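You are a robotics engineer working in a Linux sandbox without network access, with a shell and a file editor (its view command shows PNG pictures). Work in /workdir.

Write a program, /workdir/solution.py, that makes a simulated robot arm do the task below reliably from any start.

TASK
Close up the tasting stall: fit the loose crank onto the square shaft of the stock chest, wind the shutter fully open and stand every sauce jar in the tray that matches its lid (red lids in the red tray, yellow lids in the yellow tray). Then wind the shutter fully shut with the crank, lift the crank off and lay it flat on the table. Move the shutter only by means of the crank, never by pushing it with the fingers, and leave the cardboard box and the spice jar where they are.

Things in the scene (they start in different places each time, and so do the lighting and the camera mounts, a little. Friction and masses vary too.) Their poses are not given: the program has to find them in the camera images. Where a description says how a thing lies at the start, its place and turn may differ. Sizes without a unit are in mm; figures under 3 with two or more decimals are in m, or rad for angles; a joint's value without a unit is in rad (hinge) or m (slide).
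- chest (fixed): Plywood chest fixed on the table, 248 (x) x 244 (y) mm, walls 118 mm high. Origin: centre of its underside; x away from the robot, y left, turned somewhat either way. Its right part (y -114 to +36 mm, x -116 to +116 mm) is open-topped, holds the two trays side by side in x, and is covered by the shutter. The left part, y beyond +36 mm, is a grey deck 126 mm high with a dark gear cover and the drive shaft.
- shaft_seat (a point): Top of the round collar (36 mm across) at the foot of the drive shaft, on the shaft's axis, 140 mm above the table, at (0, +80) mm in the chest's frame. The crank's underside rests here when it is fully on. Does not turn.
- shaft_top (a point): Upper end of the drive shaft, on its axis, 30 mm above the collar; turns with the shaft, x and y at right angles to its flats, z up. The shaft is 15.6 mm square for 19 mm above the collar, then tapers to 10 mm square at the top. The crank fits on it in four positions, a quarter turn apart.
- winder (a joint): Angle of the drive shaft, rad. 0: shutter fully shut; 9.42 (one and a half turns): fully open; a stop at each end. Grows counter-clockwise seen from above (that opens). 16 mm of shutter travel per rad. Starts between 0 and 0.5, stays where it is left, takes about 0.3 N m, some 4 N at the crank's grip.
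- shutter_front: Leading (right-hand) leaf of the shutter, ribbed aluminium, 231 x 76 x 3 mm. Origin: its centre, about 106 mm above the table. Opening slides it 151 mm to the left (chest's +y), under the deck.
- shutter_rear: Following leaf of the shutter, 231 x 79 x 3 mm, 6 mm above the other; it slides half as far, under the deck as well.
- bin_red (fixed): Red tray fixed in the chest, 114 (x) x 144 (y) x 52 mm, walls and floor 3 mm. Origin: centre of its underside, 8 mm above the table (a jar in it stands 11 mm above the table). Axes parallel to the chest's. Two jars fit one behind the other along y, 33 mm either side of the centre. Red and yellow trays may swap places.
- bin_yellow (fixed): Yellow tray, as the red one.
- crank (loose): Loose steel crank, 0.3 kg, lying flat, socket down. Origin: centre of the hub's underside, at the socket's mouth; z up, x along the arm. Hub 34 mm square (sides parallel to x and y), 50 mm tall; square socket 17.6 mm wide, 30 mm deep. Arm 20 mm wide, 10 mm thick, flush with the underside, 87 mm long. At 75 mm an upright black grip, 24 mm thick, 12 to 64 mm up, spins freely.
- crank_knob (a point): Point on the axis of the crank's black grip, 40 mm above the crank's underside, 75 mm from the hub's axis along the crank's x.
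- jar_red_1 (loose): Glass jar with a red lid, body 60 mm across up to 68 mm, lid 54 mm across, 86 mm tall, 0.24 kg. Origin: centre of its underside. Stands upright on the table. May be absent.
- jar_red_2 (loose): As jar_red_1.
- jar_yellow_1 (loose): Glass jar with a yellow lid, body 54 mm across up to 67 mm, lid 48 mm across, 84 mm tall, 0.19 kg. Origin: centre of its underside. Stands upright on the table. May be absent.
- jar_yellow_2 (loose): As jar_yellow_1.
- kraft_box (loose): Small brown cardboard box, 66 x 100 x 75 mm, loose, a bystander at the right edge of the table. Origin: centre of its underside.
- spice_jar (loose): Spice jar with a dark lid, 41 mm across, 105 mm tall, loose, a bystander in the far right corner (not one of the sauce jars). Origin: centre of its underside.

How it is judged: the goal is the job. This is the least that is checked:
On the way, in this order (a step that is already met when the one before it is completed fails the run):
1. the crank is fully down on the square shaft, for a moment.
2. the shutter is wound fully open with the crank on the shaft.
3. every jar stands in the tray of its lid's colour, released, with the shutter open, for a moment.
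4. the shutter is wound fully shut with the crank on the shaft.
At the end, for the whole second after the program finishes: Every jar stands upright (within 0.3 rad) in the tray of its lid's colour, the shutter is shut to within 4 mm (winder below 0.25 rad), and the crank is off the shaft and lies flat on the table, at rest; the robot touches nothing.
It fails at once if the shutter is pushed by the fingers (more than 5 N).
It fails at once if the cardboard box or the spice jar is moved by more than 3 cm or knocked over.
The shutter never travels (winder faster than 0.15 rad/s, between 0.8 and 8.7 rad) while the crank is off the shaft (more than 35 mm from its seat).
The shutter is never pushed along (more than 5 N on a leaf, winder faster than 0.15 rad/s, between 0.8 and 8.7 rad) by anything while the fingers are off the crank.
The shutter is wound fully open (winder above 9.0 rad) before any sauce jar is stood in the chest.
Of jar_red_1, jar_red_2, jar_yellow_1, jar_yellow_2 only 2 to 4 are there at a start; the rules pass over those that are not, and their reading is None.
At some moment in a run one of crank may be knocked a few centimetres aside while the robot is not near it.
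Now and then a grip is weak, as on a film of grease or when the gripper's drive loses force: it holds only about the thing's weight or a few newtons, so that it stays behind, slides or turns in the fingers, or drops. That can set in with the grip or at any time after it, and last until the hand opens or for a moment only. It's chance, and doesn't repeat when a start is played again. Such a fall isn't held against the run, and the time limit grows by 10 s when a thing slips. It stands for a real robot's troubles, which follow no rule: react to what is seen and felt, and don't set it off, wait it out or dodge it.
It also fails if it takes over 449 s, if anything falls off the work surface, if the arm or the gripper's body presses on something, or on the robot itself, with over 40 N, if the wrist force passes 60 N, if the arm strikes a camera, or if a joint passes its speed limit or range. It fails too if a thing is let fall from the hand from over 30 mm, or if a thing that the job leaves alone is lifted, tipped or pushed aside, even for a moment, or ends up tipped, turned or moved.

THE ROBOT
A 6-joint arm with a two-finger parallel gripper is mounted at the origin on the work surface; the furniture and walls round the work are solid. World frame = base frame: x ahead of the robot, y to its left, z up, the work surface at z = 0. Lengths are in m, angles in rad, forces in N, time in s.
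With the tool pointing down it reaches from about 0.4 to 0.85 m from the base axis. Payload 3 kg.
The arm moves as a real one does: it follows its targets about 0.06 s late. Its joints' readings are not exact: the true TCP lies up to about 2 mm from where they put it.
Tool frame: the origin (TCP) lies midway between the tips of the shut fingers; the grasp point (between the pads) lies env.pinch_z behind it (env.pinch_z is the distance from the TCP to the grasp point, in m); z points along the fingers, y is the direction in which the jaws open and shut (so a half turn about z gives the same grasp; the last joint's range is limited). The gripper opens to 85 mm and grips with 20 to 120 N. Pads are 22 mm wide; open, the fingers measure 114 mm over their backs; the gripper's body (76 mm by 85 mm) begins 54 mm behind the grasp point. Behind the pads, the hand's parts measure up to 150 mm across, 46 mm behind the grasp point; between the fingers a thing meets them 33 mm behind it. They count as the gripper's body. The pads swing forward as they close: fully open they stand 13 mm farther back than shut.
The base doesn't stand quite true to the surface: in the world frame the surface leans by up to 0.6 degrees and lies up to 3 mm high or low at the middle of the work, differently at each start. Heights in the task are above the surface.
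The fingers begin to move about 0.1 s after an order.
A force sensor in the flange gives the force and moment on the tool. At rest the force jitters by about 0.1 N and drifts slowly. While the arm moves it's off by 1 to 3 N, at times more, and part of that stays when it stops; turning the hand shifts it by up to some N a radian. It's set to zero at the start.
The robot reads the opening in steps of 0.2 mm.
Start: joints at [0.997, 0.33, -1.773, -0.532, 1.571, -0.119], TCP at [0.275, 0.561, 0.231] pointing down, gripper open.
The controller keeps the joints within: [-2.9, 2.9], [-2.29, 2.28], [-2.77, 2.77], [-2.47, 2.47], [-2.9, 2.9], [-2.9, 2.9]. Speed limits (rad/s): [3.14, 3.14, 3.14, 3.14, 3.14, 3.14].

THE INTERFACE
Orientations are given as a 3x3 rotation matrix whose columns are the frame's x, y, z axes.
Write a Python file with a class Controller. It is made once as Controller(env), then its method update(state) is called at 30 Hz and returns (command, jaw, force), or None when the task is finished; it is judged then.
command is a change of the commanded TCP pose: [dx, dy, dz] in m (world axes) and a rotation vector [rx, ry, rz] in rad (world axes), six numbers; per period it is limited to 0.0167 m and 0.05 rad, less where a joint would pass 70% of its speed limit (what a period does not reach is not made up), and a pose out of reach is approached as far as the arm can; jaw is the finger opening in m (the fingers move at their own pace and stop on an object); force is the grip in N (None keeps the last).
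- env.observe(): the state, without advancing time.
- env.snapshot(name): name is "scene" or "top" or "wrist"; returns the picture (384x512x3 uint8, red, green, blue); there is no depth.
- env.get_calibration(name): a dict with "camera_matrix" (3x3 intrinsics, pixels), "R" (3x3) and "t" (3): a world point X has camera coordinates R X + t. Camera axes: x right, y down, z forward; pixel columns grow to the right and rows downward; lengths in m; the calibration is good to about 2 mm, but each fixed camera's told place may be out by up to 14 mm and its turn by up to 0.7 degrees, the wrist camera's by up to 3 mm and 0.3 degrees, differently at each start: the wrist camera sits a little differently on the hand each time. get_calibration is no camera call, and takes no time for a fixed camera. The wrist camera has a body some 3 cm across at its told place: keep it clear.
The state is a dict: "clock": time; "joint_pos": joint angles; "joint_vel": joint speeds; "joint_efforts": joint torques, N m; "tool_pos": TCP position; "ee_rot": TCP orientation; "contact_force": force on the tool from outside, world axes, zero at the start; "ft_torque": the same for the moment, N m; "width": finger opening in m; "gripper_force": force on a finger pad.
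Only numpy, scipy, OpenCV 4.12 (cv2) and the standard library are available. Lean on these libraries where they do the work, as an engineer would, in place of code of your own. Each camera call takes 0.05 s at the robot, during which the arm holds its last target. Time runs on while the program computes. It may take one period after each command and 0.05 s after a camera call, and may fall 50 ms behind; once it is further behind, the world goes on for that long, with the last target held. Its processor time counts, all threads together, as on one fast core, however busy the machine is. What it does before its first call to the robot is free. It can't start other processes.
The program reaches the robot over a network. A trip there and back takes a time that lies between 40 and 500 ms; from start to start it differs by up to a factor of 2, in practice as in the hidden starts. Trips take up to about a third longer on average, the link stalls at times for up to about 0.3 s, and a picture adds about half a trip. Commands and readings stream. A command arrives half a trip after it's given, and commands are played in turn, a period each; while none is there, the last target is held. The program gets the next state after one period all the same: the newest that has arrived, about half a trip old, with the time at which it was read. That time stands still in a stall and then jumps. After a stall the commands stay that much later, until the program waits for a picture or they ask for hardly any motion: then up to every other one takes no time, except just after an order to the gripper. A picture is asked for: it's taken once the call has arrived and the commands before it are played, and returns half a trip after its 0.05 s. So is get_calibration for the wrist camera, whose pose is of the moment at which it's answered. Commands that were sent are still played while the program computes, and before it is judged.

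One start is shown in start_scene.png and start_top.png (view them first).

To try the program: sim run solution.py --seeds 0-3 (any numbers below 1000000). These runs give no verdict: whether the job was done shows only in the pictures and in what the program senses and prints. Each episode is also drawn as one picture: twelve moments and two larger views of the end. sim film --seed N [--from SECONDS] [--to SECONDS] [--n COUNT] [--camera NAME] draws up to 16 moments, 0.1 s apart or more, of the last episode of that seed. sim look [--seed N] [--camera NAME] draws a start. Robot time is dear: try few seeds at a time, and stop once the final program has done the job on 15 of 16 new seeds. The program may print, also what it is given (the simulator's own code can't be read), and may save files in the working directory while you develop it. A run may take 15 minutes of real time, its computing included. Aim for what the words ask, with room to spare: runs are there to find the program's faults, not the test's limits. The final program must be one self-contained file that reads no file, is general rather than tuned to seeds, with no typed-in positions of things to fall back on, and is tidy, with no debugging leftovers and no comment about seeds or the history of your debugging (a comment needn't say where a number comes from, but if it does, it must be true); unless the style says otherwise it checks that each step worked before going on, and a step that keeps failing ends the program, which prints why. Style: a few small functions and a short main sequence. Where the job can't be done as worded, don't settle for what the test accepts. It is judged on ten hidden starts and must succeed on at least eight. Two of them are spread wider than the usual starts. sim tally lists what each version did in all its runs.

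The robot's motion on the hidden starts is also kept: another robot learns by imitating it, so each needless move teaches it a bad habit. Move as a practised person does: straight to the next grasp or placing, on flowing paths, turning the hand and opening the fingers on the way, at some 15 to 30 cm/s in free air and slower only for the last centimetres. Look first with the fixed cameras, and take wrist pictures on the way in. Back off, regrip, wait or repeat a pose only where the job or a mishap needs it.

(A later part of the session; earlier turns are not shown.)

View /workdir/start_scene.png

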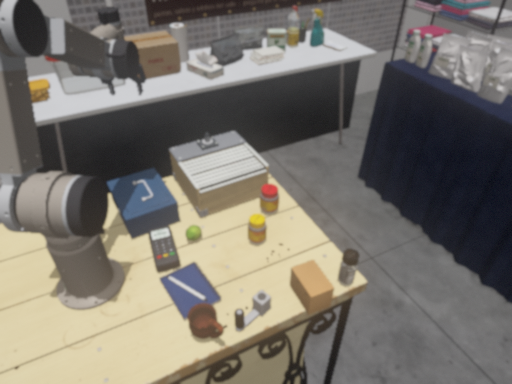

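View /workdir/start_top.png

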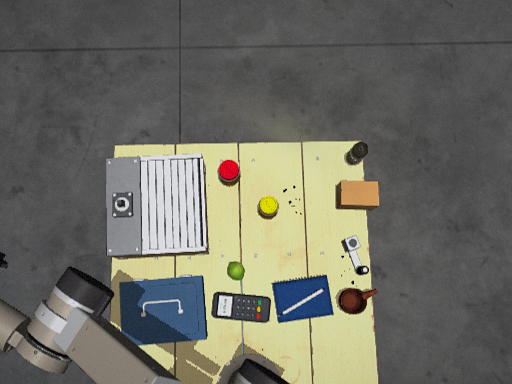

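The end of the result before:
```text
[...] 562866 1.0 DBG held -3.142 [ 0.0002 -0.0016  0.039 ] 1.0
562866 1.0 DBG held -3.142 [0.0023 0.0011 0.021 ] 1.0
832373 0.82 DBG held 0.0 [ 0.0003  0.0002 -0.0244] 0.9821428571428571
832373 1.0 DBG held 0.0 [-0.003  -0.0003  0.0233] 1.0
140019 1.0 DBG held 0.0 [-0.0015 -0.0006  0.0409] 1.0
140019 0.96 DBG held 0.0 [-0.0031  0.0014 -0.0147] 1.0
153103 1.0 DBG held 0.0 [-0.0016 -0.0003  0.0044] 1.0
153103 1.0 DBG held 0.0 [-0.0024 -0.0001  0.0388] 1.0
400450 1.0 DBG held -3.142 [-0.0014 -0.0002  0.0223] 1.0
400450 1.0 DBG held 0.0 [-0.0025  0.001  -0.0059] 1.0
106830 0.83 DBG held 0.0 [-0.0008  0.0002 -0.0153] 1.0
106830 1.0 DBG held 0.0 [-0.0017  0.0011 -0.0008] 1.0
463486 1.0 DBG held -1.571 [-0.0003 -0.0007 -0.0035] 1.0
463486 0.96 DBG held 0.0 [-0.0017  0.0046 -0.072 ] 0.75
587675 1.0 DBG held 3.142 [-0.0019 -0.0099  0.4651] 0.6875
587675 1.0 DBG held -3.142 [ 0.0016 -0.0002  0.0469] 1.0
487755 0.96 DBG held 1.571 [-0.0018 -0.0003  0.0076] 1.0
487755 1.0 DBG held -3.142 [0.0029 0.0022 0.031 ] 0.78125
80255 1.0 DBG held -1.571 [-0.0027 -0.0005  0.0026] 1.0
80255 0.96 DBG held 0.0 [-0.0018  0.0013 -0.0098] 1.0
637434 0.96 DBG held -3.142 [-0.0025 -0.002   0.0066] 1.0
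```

```bash
cd /workdir && cp solution.py dev/v5_dbg.py; sed -i '/print("DBG/d' solution.py; awk 'length>120{print NR}' solution.py; cat > dev/f.sh <<'E'
cd /workdir; sim run solution.py --seeds $1 | tee -a dev/final.txt | grep -v printed: | sed 's/(forces smoothed.*limit)//'
E
bash dev/f.sh 102-107
```

```text
seed 102: ran (74.45 s, 0.2 s of it while the program computed)
  peaks : {'wrist_N': 23.57, 'joint_speed': 0.38}
    The jar is not as it was in the fingers: setting it down by touch.
    Mishap: the crank slipped from the fingers.
    The stall is closed up.
seed 103: ran (62.62 s, 0.22 s of it while the program computed)
  peaks : {'wrist_N': 20.35, 'joint_speed': 0.44}
    The stall is closed up.
seed 104: ran (81.62 s, 0.33 s of it while the program computed)
  peaks : {'wrist_N': 26.45, 'joint_speed': 0.44}
    The jar is not as it was in the fingers: setting it down by touch.
    Mishap: the crank slipped from the fingers.
    The stall is closed up.
seed 105: ran (78.27 s, 0.17 s of it while the program computed)
  peaks : {'wrist_N': 28.39, 'joint_speed': 0.44}
    The jar is not as it was in the fingers: setting it down by touch.
    The stall is closed up.
seed 106: ran (84.98 s, 0.19 s of it while the program computed)
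  peaks : {'wrist_N': 18.67, 'joint_speed': 0.46}
    The stall is closed up.
seed 107: ran (83.13 s, 0.17 s of it while the program computed)
  peaks : {'wrist_N': 39.67, 'joint_speed': 0.51}
    The jar is not as it was in the fingers: setting it down by touch.
    The stall is closed up.
seed 102 drawn, picture: /workdir/pics/film_55_102.png
seed 103 drawn, picture: /workdir/pics/film_55_103.png
seed 104 drawn, picture: /workdir/pics/film_55_104.png
seed 105 drawn, picture: /workdir/pics/film_55_105.png
seed 106 drawn, picture: /workdir/pics/film_55_106.png
seed 107 drawn, picture: /workdir/pics/film_55_107.png
6 run
```

```bash
cd /workdir && bash dev/f.sh 108-113 | grep -v drawn; cat >> dev/lib.py <<'E'
def films(seeds,f='dev/m.png'):
    ims=[cv2.imread(max(glob.glob(f'pics/film_*_{s}.png'),key=os.path.getmtime))[450:,:,::-1] for s in seeds]
    sheet([cv2.resize(i,None,fx=.8,fy=.8,interpolation=cv2.INTER_AREA) for i in ims],2,f)
E
dev/x "films(range(102,108));films(range(108,114),'dev/m2.png')"
```

View /workdir/dev/m.png

View /workdir/dev/m2.png

```text
seed 108: ran (84.96 s, 0.13 s of it while the program computed)
  peaks : {'wrist_N': 26.84, 'joint_speed': 0.51}
    Mishap: the jar slipped from the fingers.
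    The jar is not as it was in the fingers: setting it down by touch.
    The stall is closed up.
seed 109: ran (81.67 s, 0.13 s of it while the program computed)
  peaks : {'wrist_N': 23.97, 'joint_speed': 0.5}
    The stall is closed up.
seed 110: ran (72.78 s, 0.1 s of it while the program computed)
  peaks : {'wrist_N': 32.17, 'joint_speed': 0.48}
    The stall is closed up.
seed 111: ran (76.48 s, 0.12 s of it while the program computed)
  peaks : {'wrist_N': 24.41, 'joint_speed': 0.4}
    The stall is closed up.
seed 112: ran (71.15 s, 0.11 s of it while the program computed)
  peaks : {'wrist_N': 33.33, 'joint_speed': 0.47}
    The stall is closed up.
seed 113: ran (92.12 s, 0.37 s of it while the program computed)
  peaks : {'wrist_N': 29.25, 'joint_speed': 0.5}
    Mishap: the crank slipped from the fingers.
    The stall is closed up.
6 run
```

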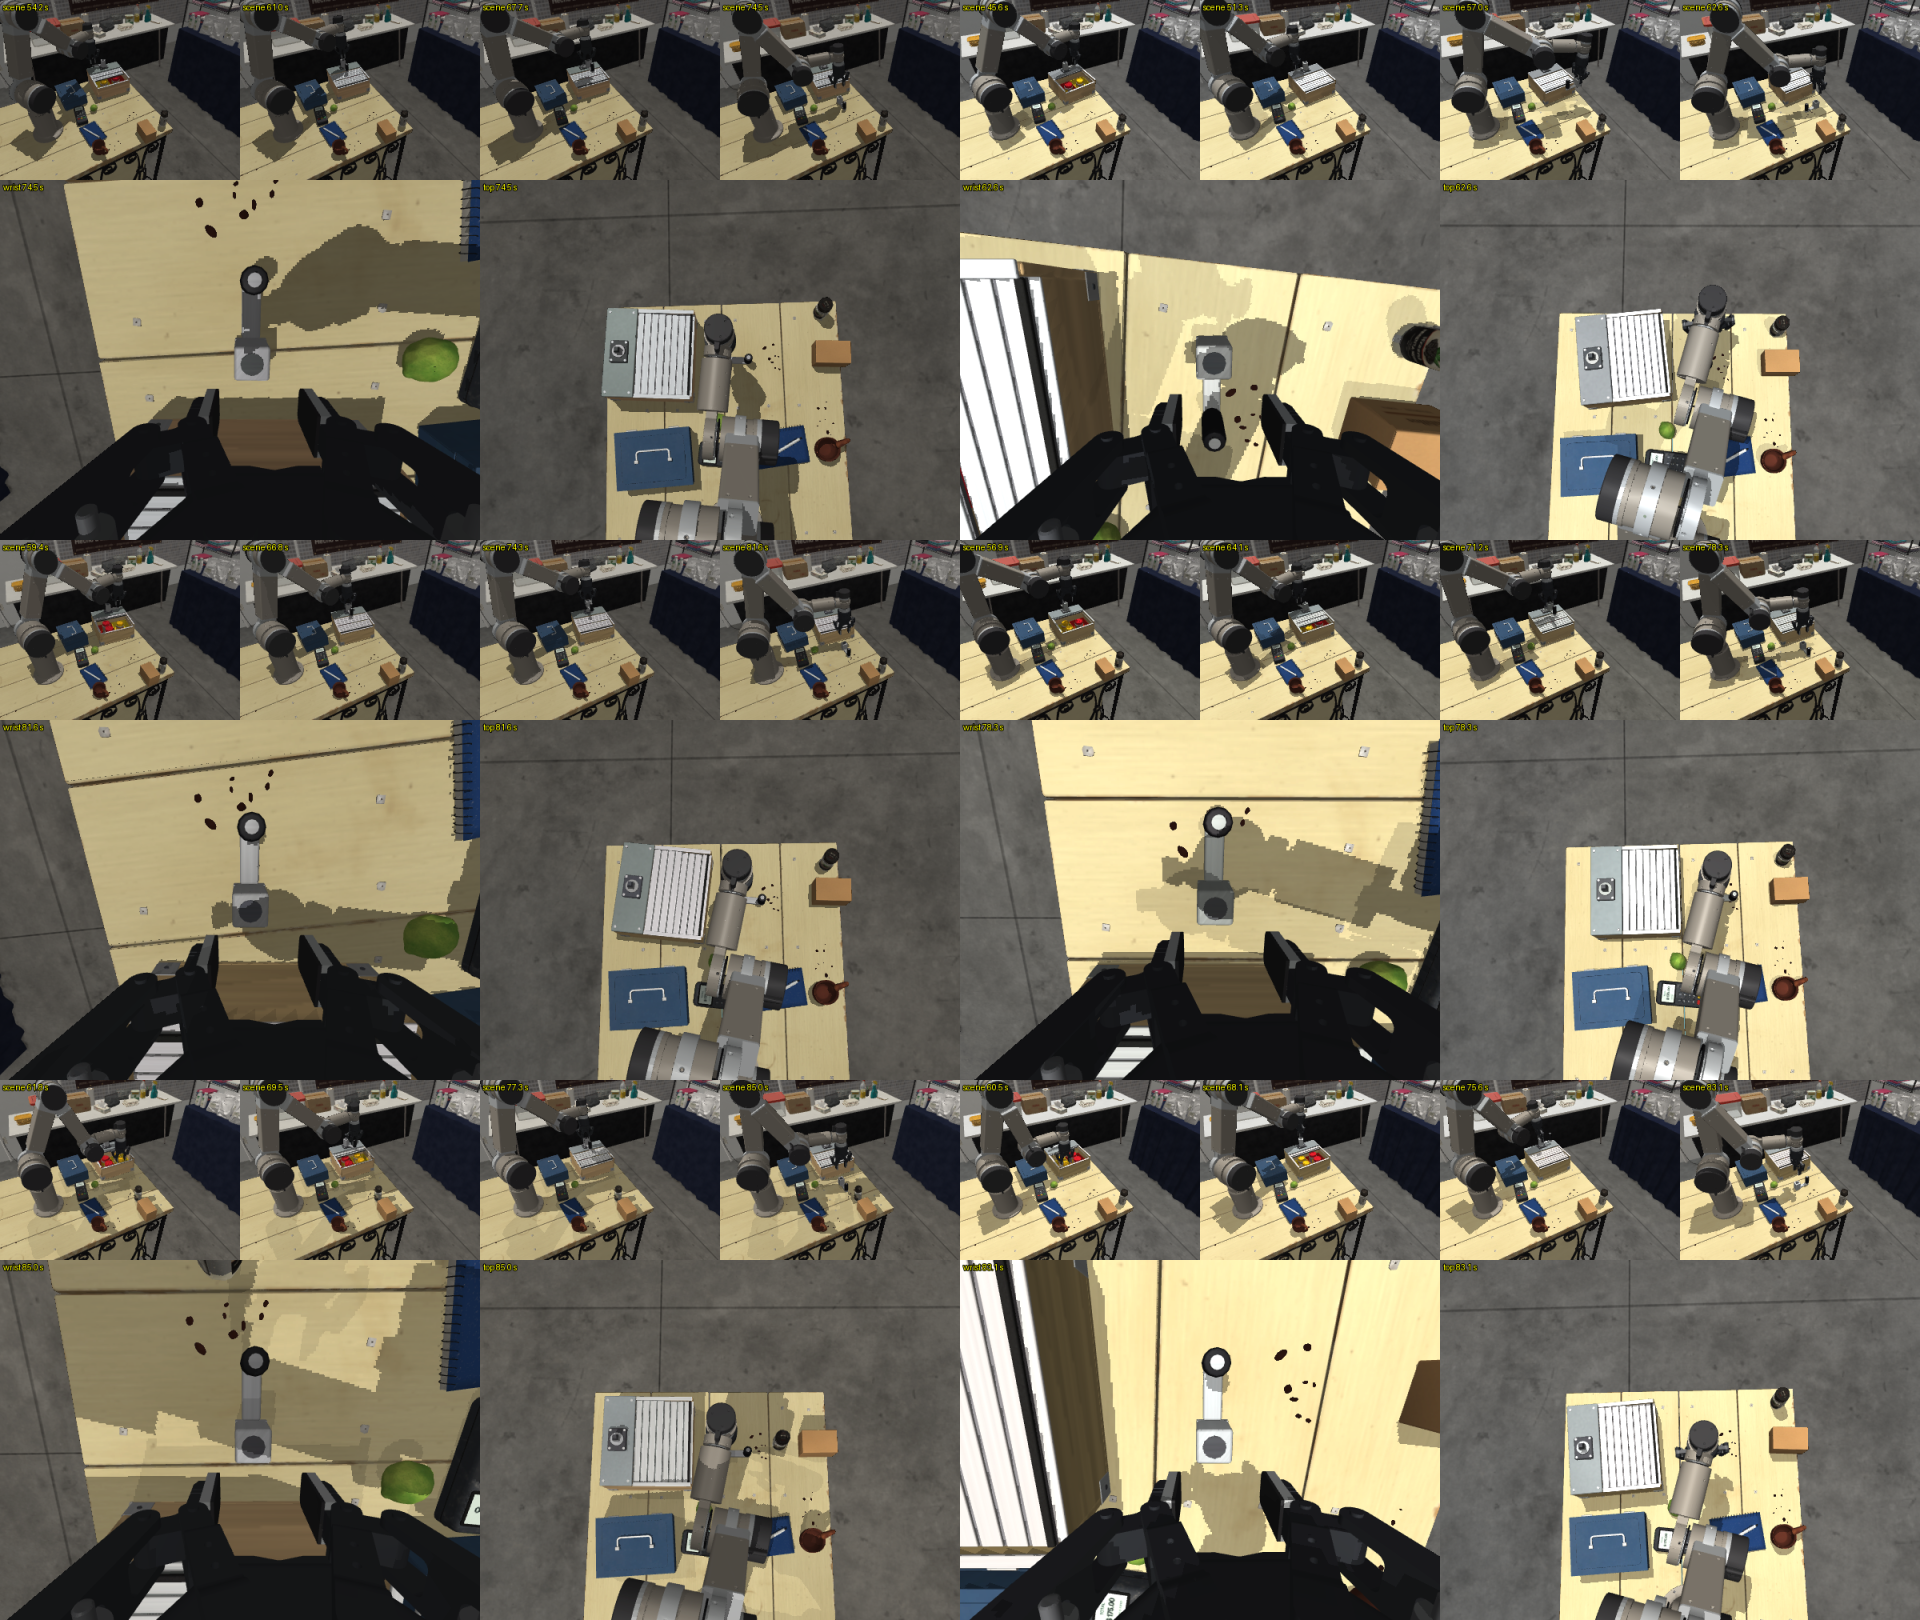

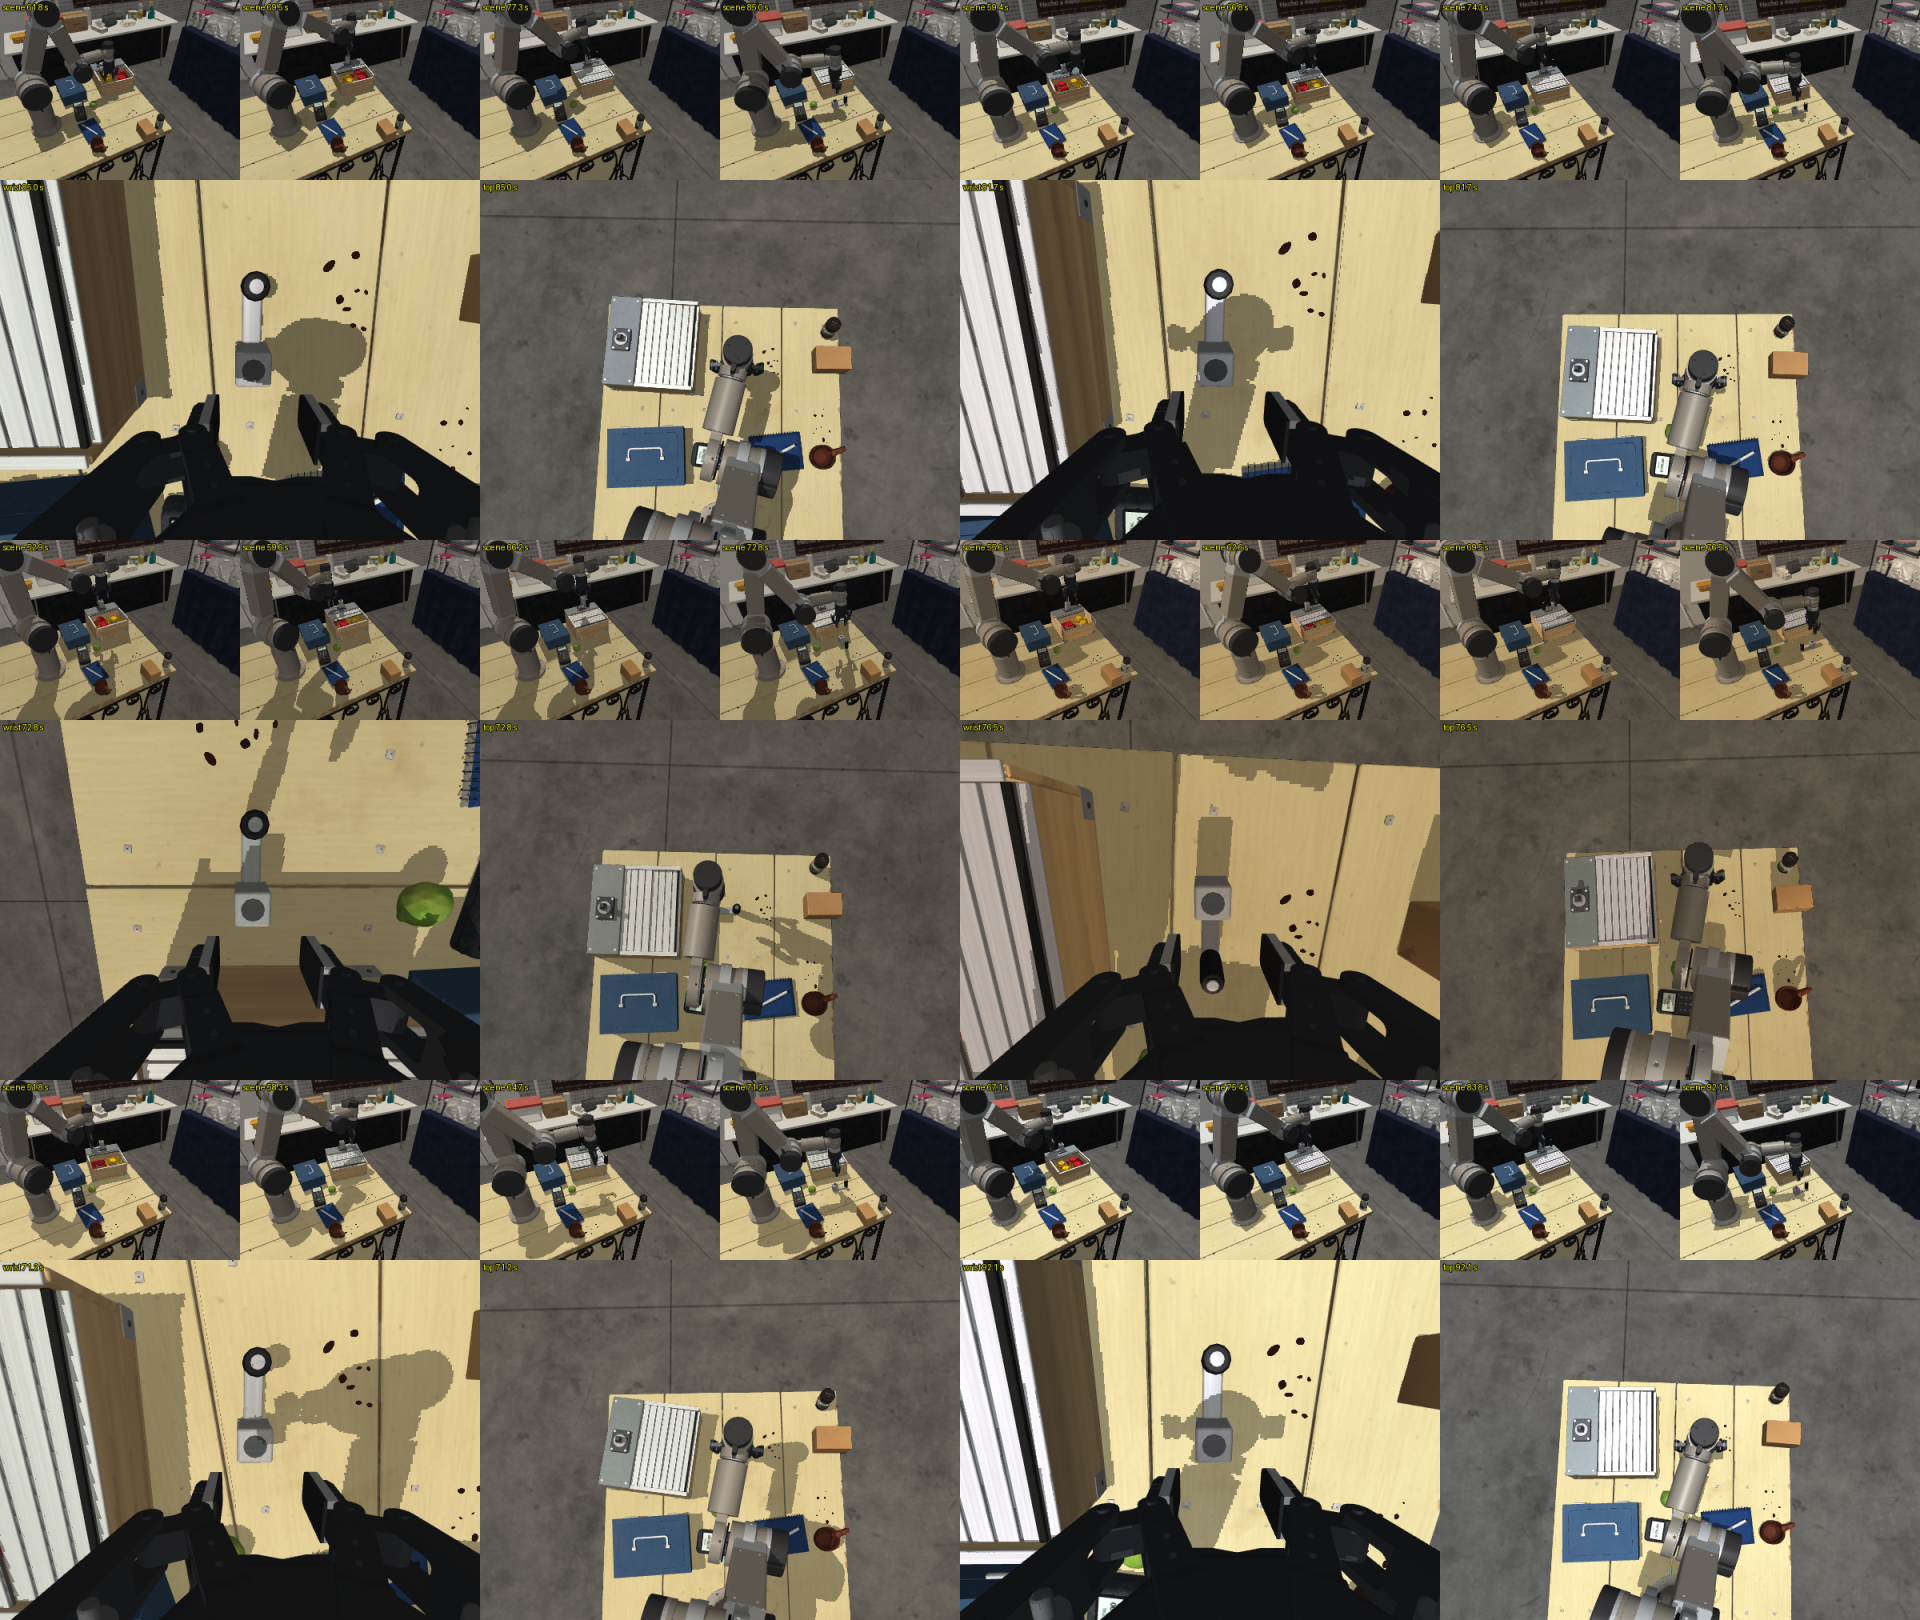

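```bash
cd /workdir && sim tally | tail -3; dev/x "
g=lambda s:cv2.imread(max(glob.glob(f'pics/film_*_{s}.png'),key=os.path.getmtime))[...,::-1]
z=lambda i:cv2.resize(i,(600,450),interpolation=cv2.INTER_CUBIC)
sheet([z(g(106)[:225,:300]),z(g(106)[450:675,900:]),z(g(111)[830:980,730:930]),z(g(111)[675:,:600])],2)"
```

View /workdir/dev/m.png

```text
version 18, dev/try.py: 1 runs, on seeds 28; peak wrist force 26 N, highest fall 100 mm, largest shift of a thing to be left alone 0 mm
version 19, solution.py: 4 runs, on seeds 100-103; peak wrist force 24 N, highest fall 0 mm, largest shift of a thing to be left alone 0 mm
version 20, solution.py as it stands: 12 runs, on seeds 102-113; peak wrist force 40 N, highest fall 1 mm, largest shift of a thing to be left alone 0 mm
```

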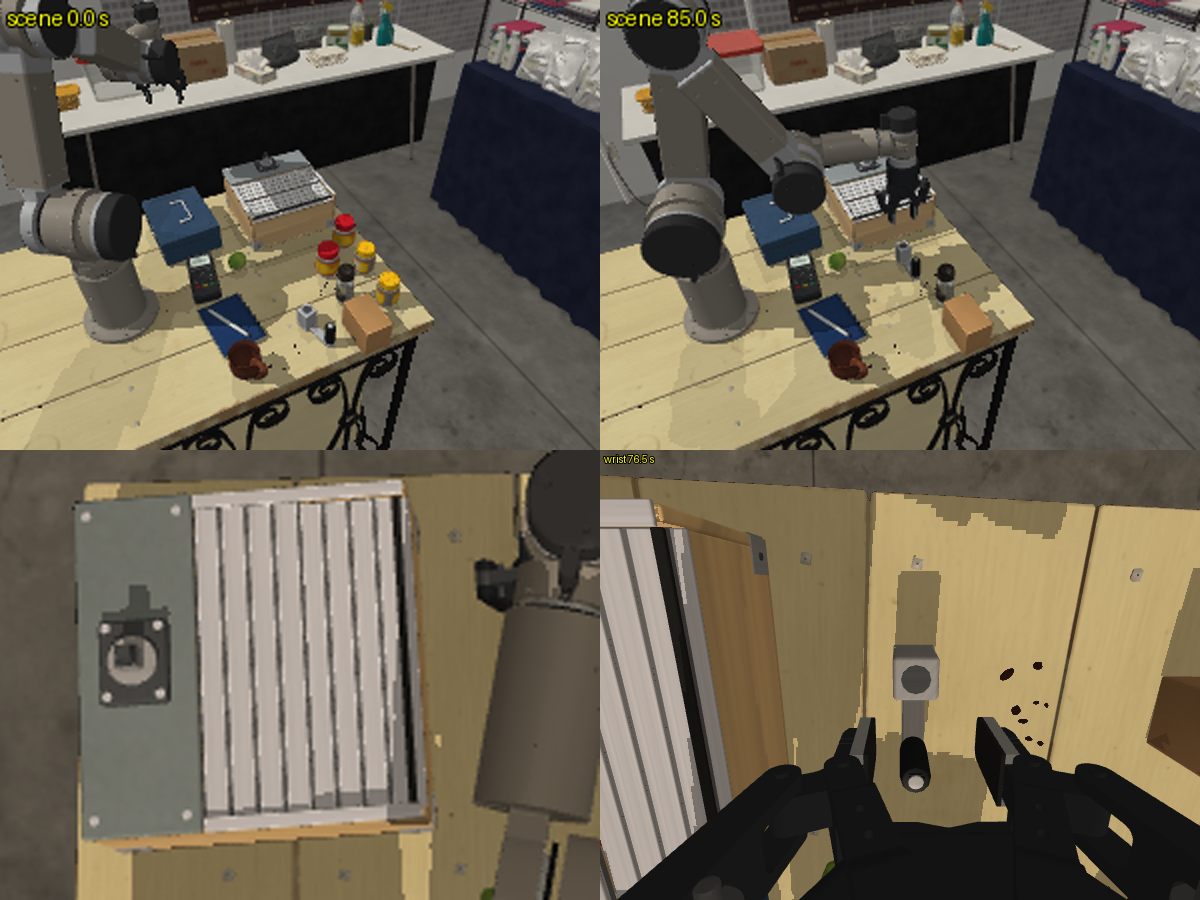

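```bash
cd /workdir && bash dev/f.sh 114-119 | grep -v drawn; dev/x "films(range(114,120))"; sim tally | tail -1; grep -n -i -e dbg -e seed -e "open(" solution.py; wc -l solution.py
```

View /workdir/dev/m.png

```text
seed 114: ran (75.98 s, 0.05 s of it while the program computed)
  peaks : {'wrist_N': 19.85, 'joint_speed': 0.45}
    The stall is closed up.
seed 115: ran (62.87 s, 0.05 s of it while the program computed)
  peaks : {'wrist_N': 35.54, 'joint_speed': 0.47}
    The stall is closed up.
seed 116: ran (85.48 s, 0.12 s of it while the program computed)
  peaks : {'wrist_N': 28.31, 'joint_speed': 0.44}
    The stall is closed up.
seed 117: ran (84.81 s, 0.25 s of it while the program computed)
  peaks : {'wrist_N': 28.38, 'joint_speed': 0.46}
    The jar is not as it was in the fingers: setting it down by touch.
    The stall is closed up.
seed 118: ran (86.58 s, 0.07 s of it while the program computed)
  peaks : {'wrist_N': 24.59, 'joint_speed': 0.47}
    The stall is closed up.
seed 119: ran (76.0 s, 0.16 s of it while the program computed)
  peaks : {'wrist_N': 27.05, 'joint_speed': 0.41}
    The stall is closed up.
6 run
version 20, solution.py as it stands: 18 runs, on seeds 102-119; peak wrist force 40 N, highest fall 1 mm, largest shift of a thing to be left alone 0 mm
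1025 solution.py
```

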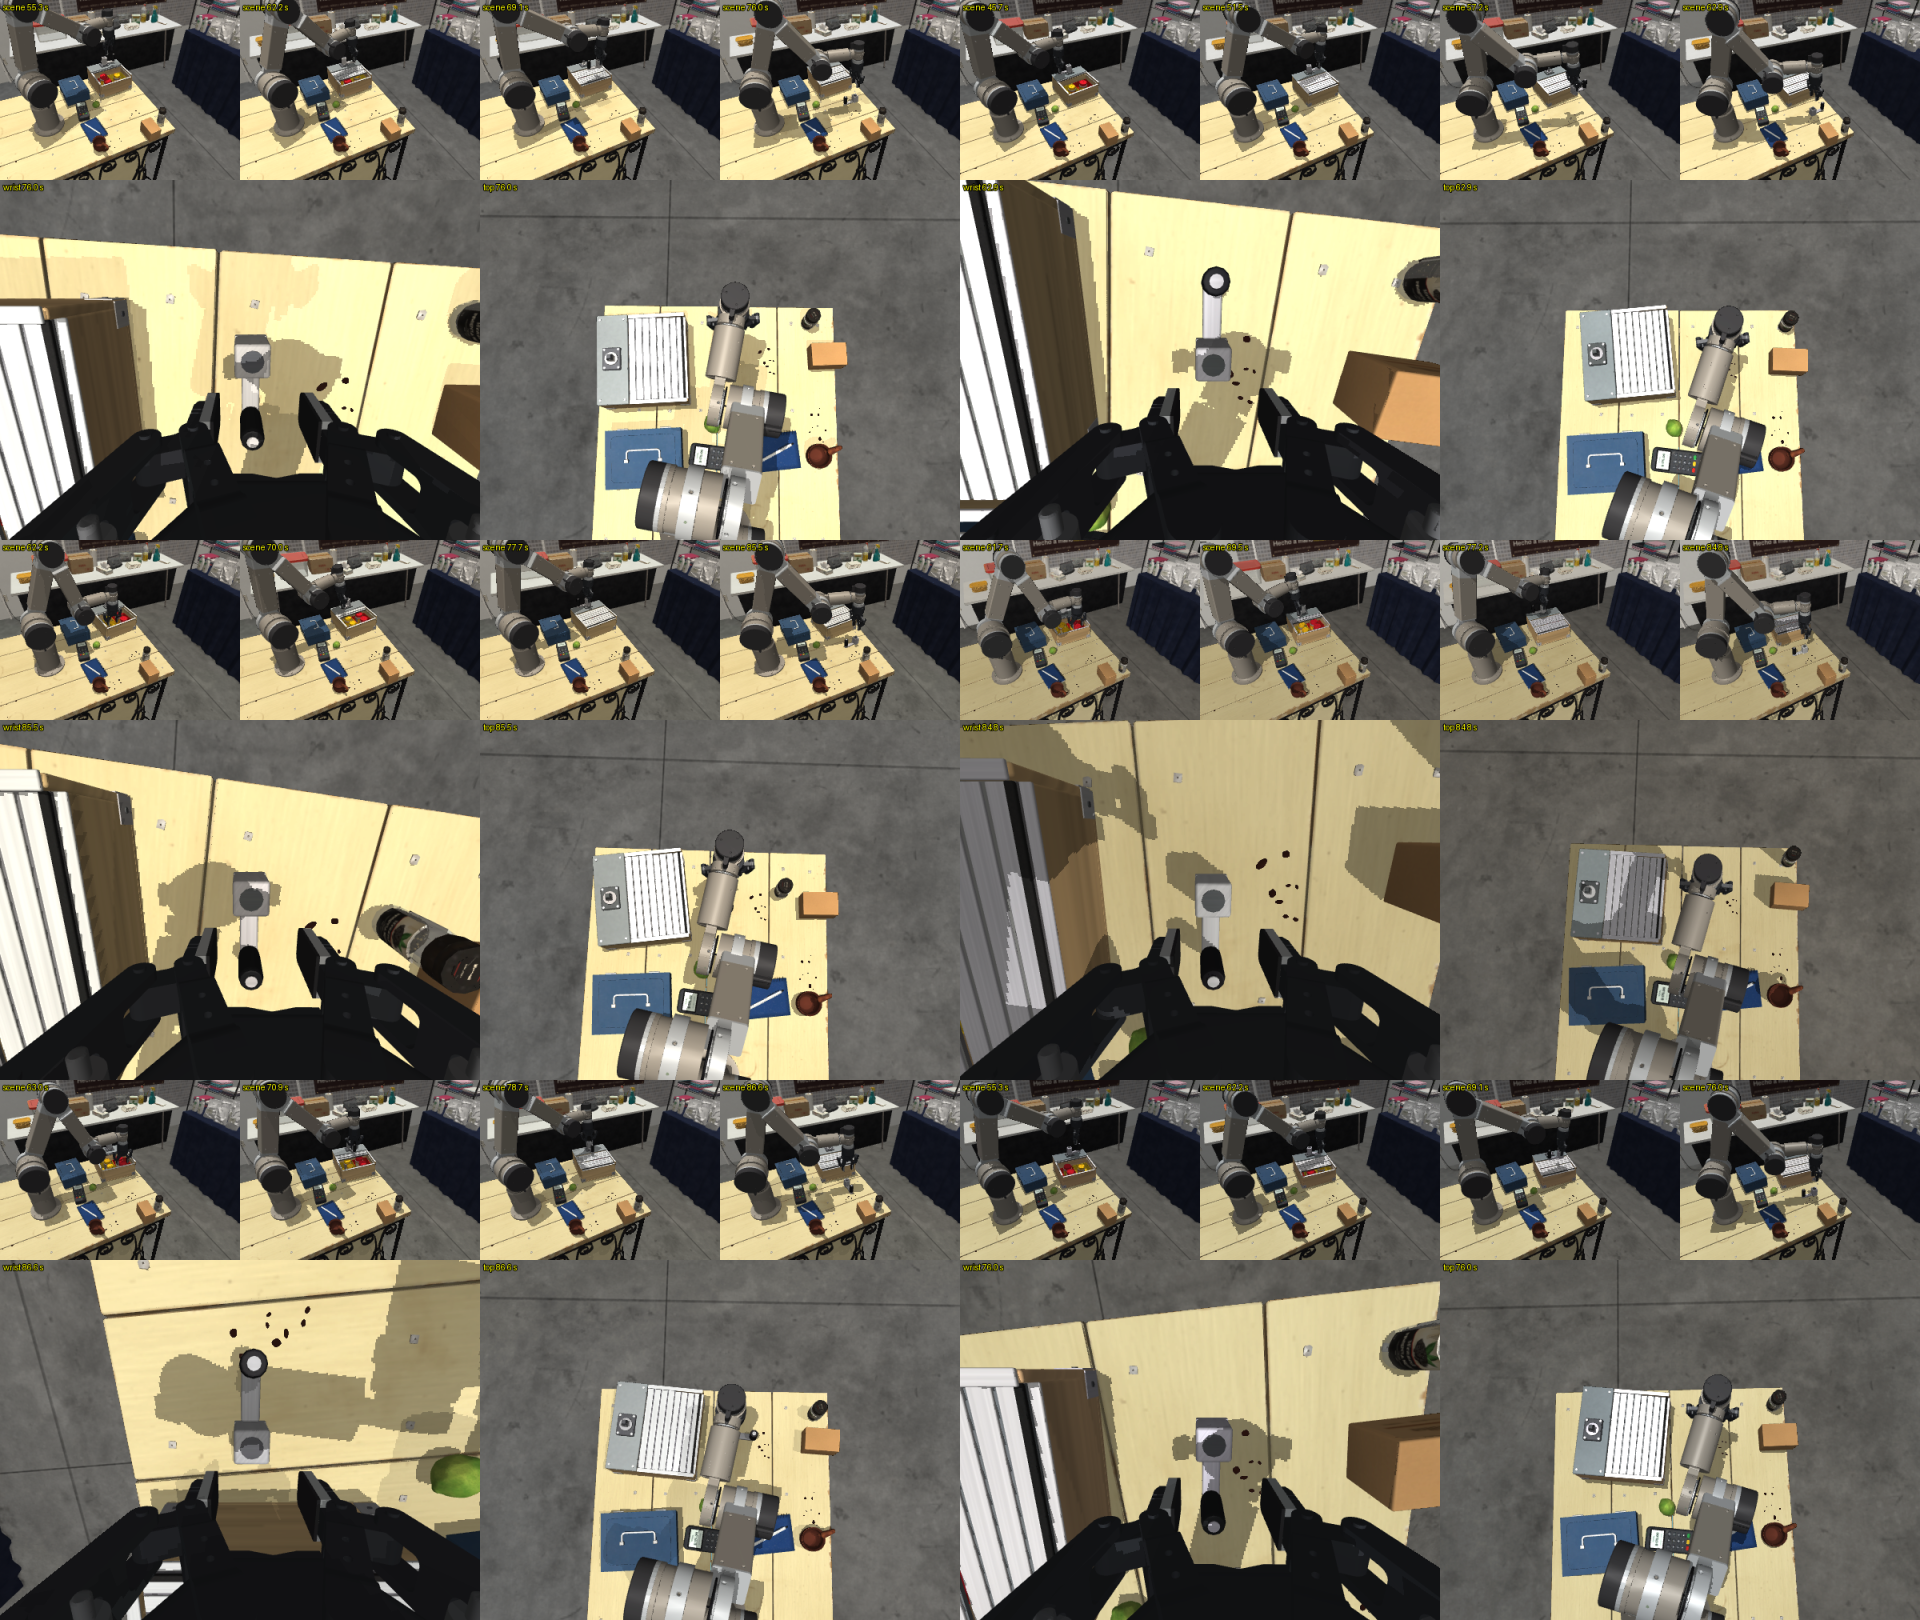

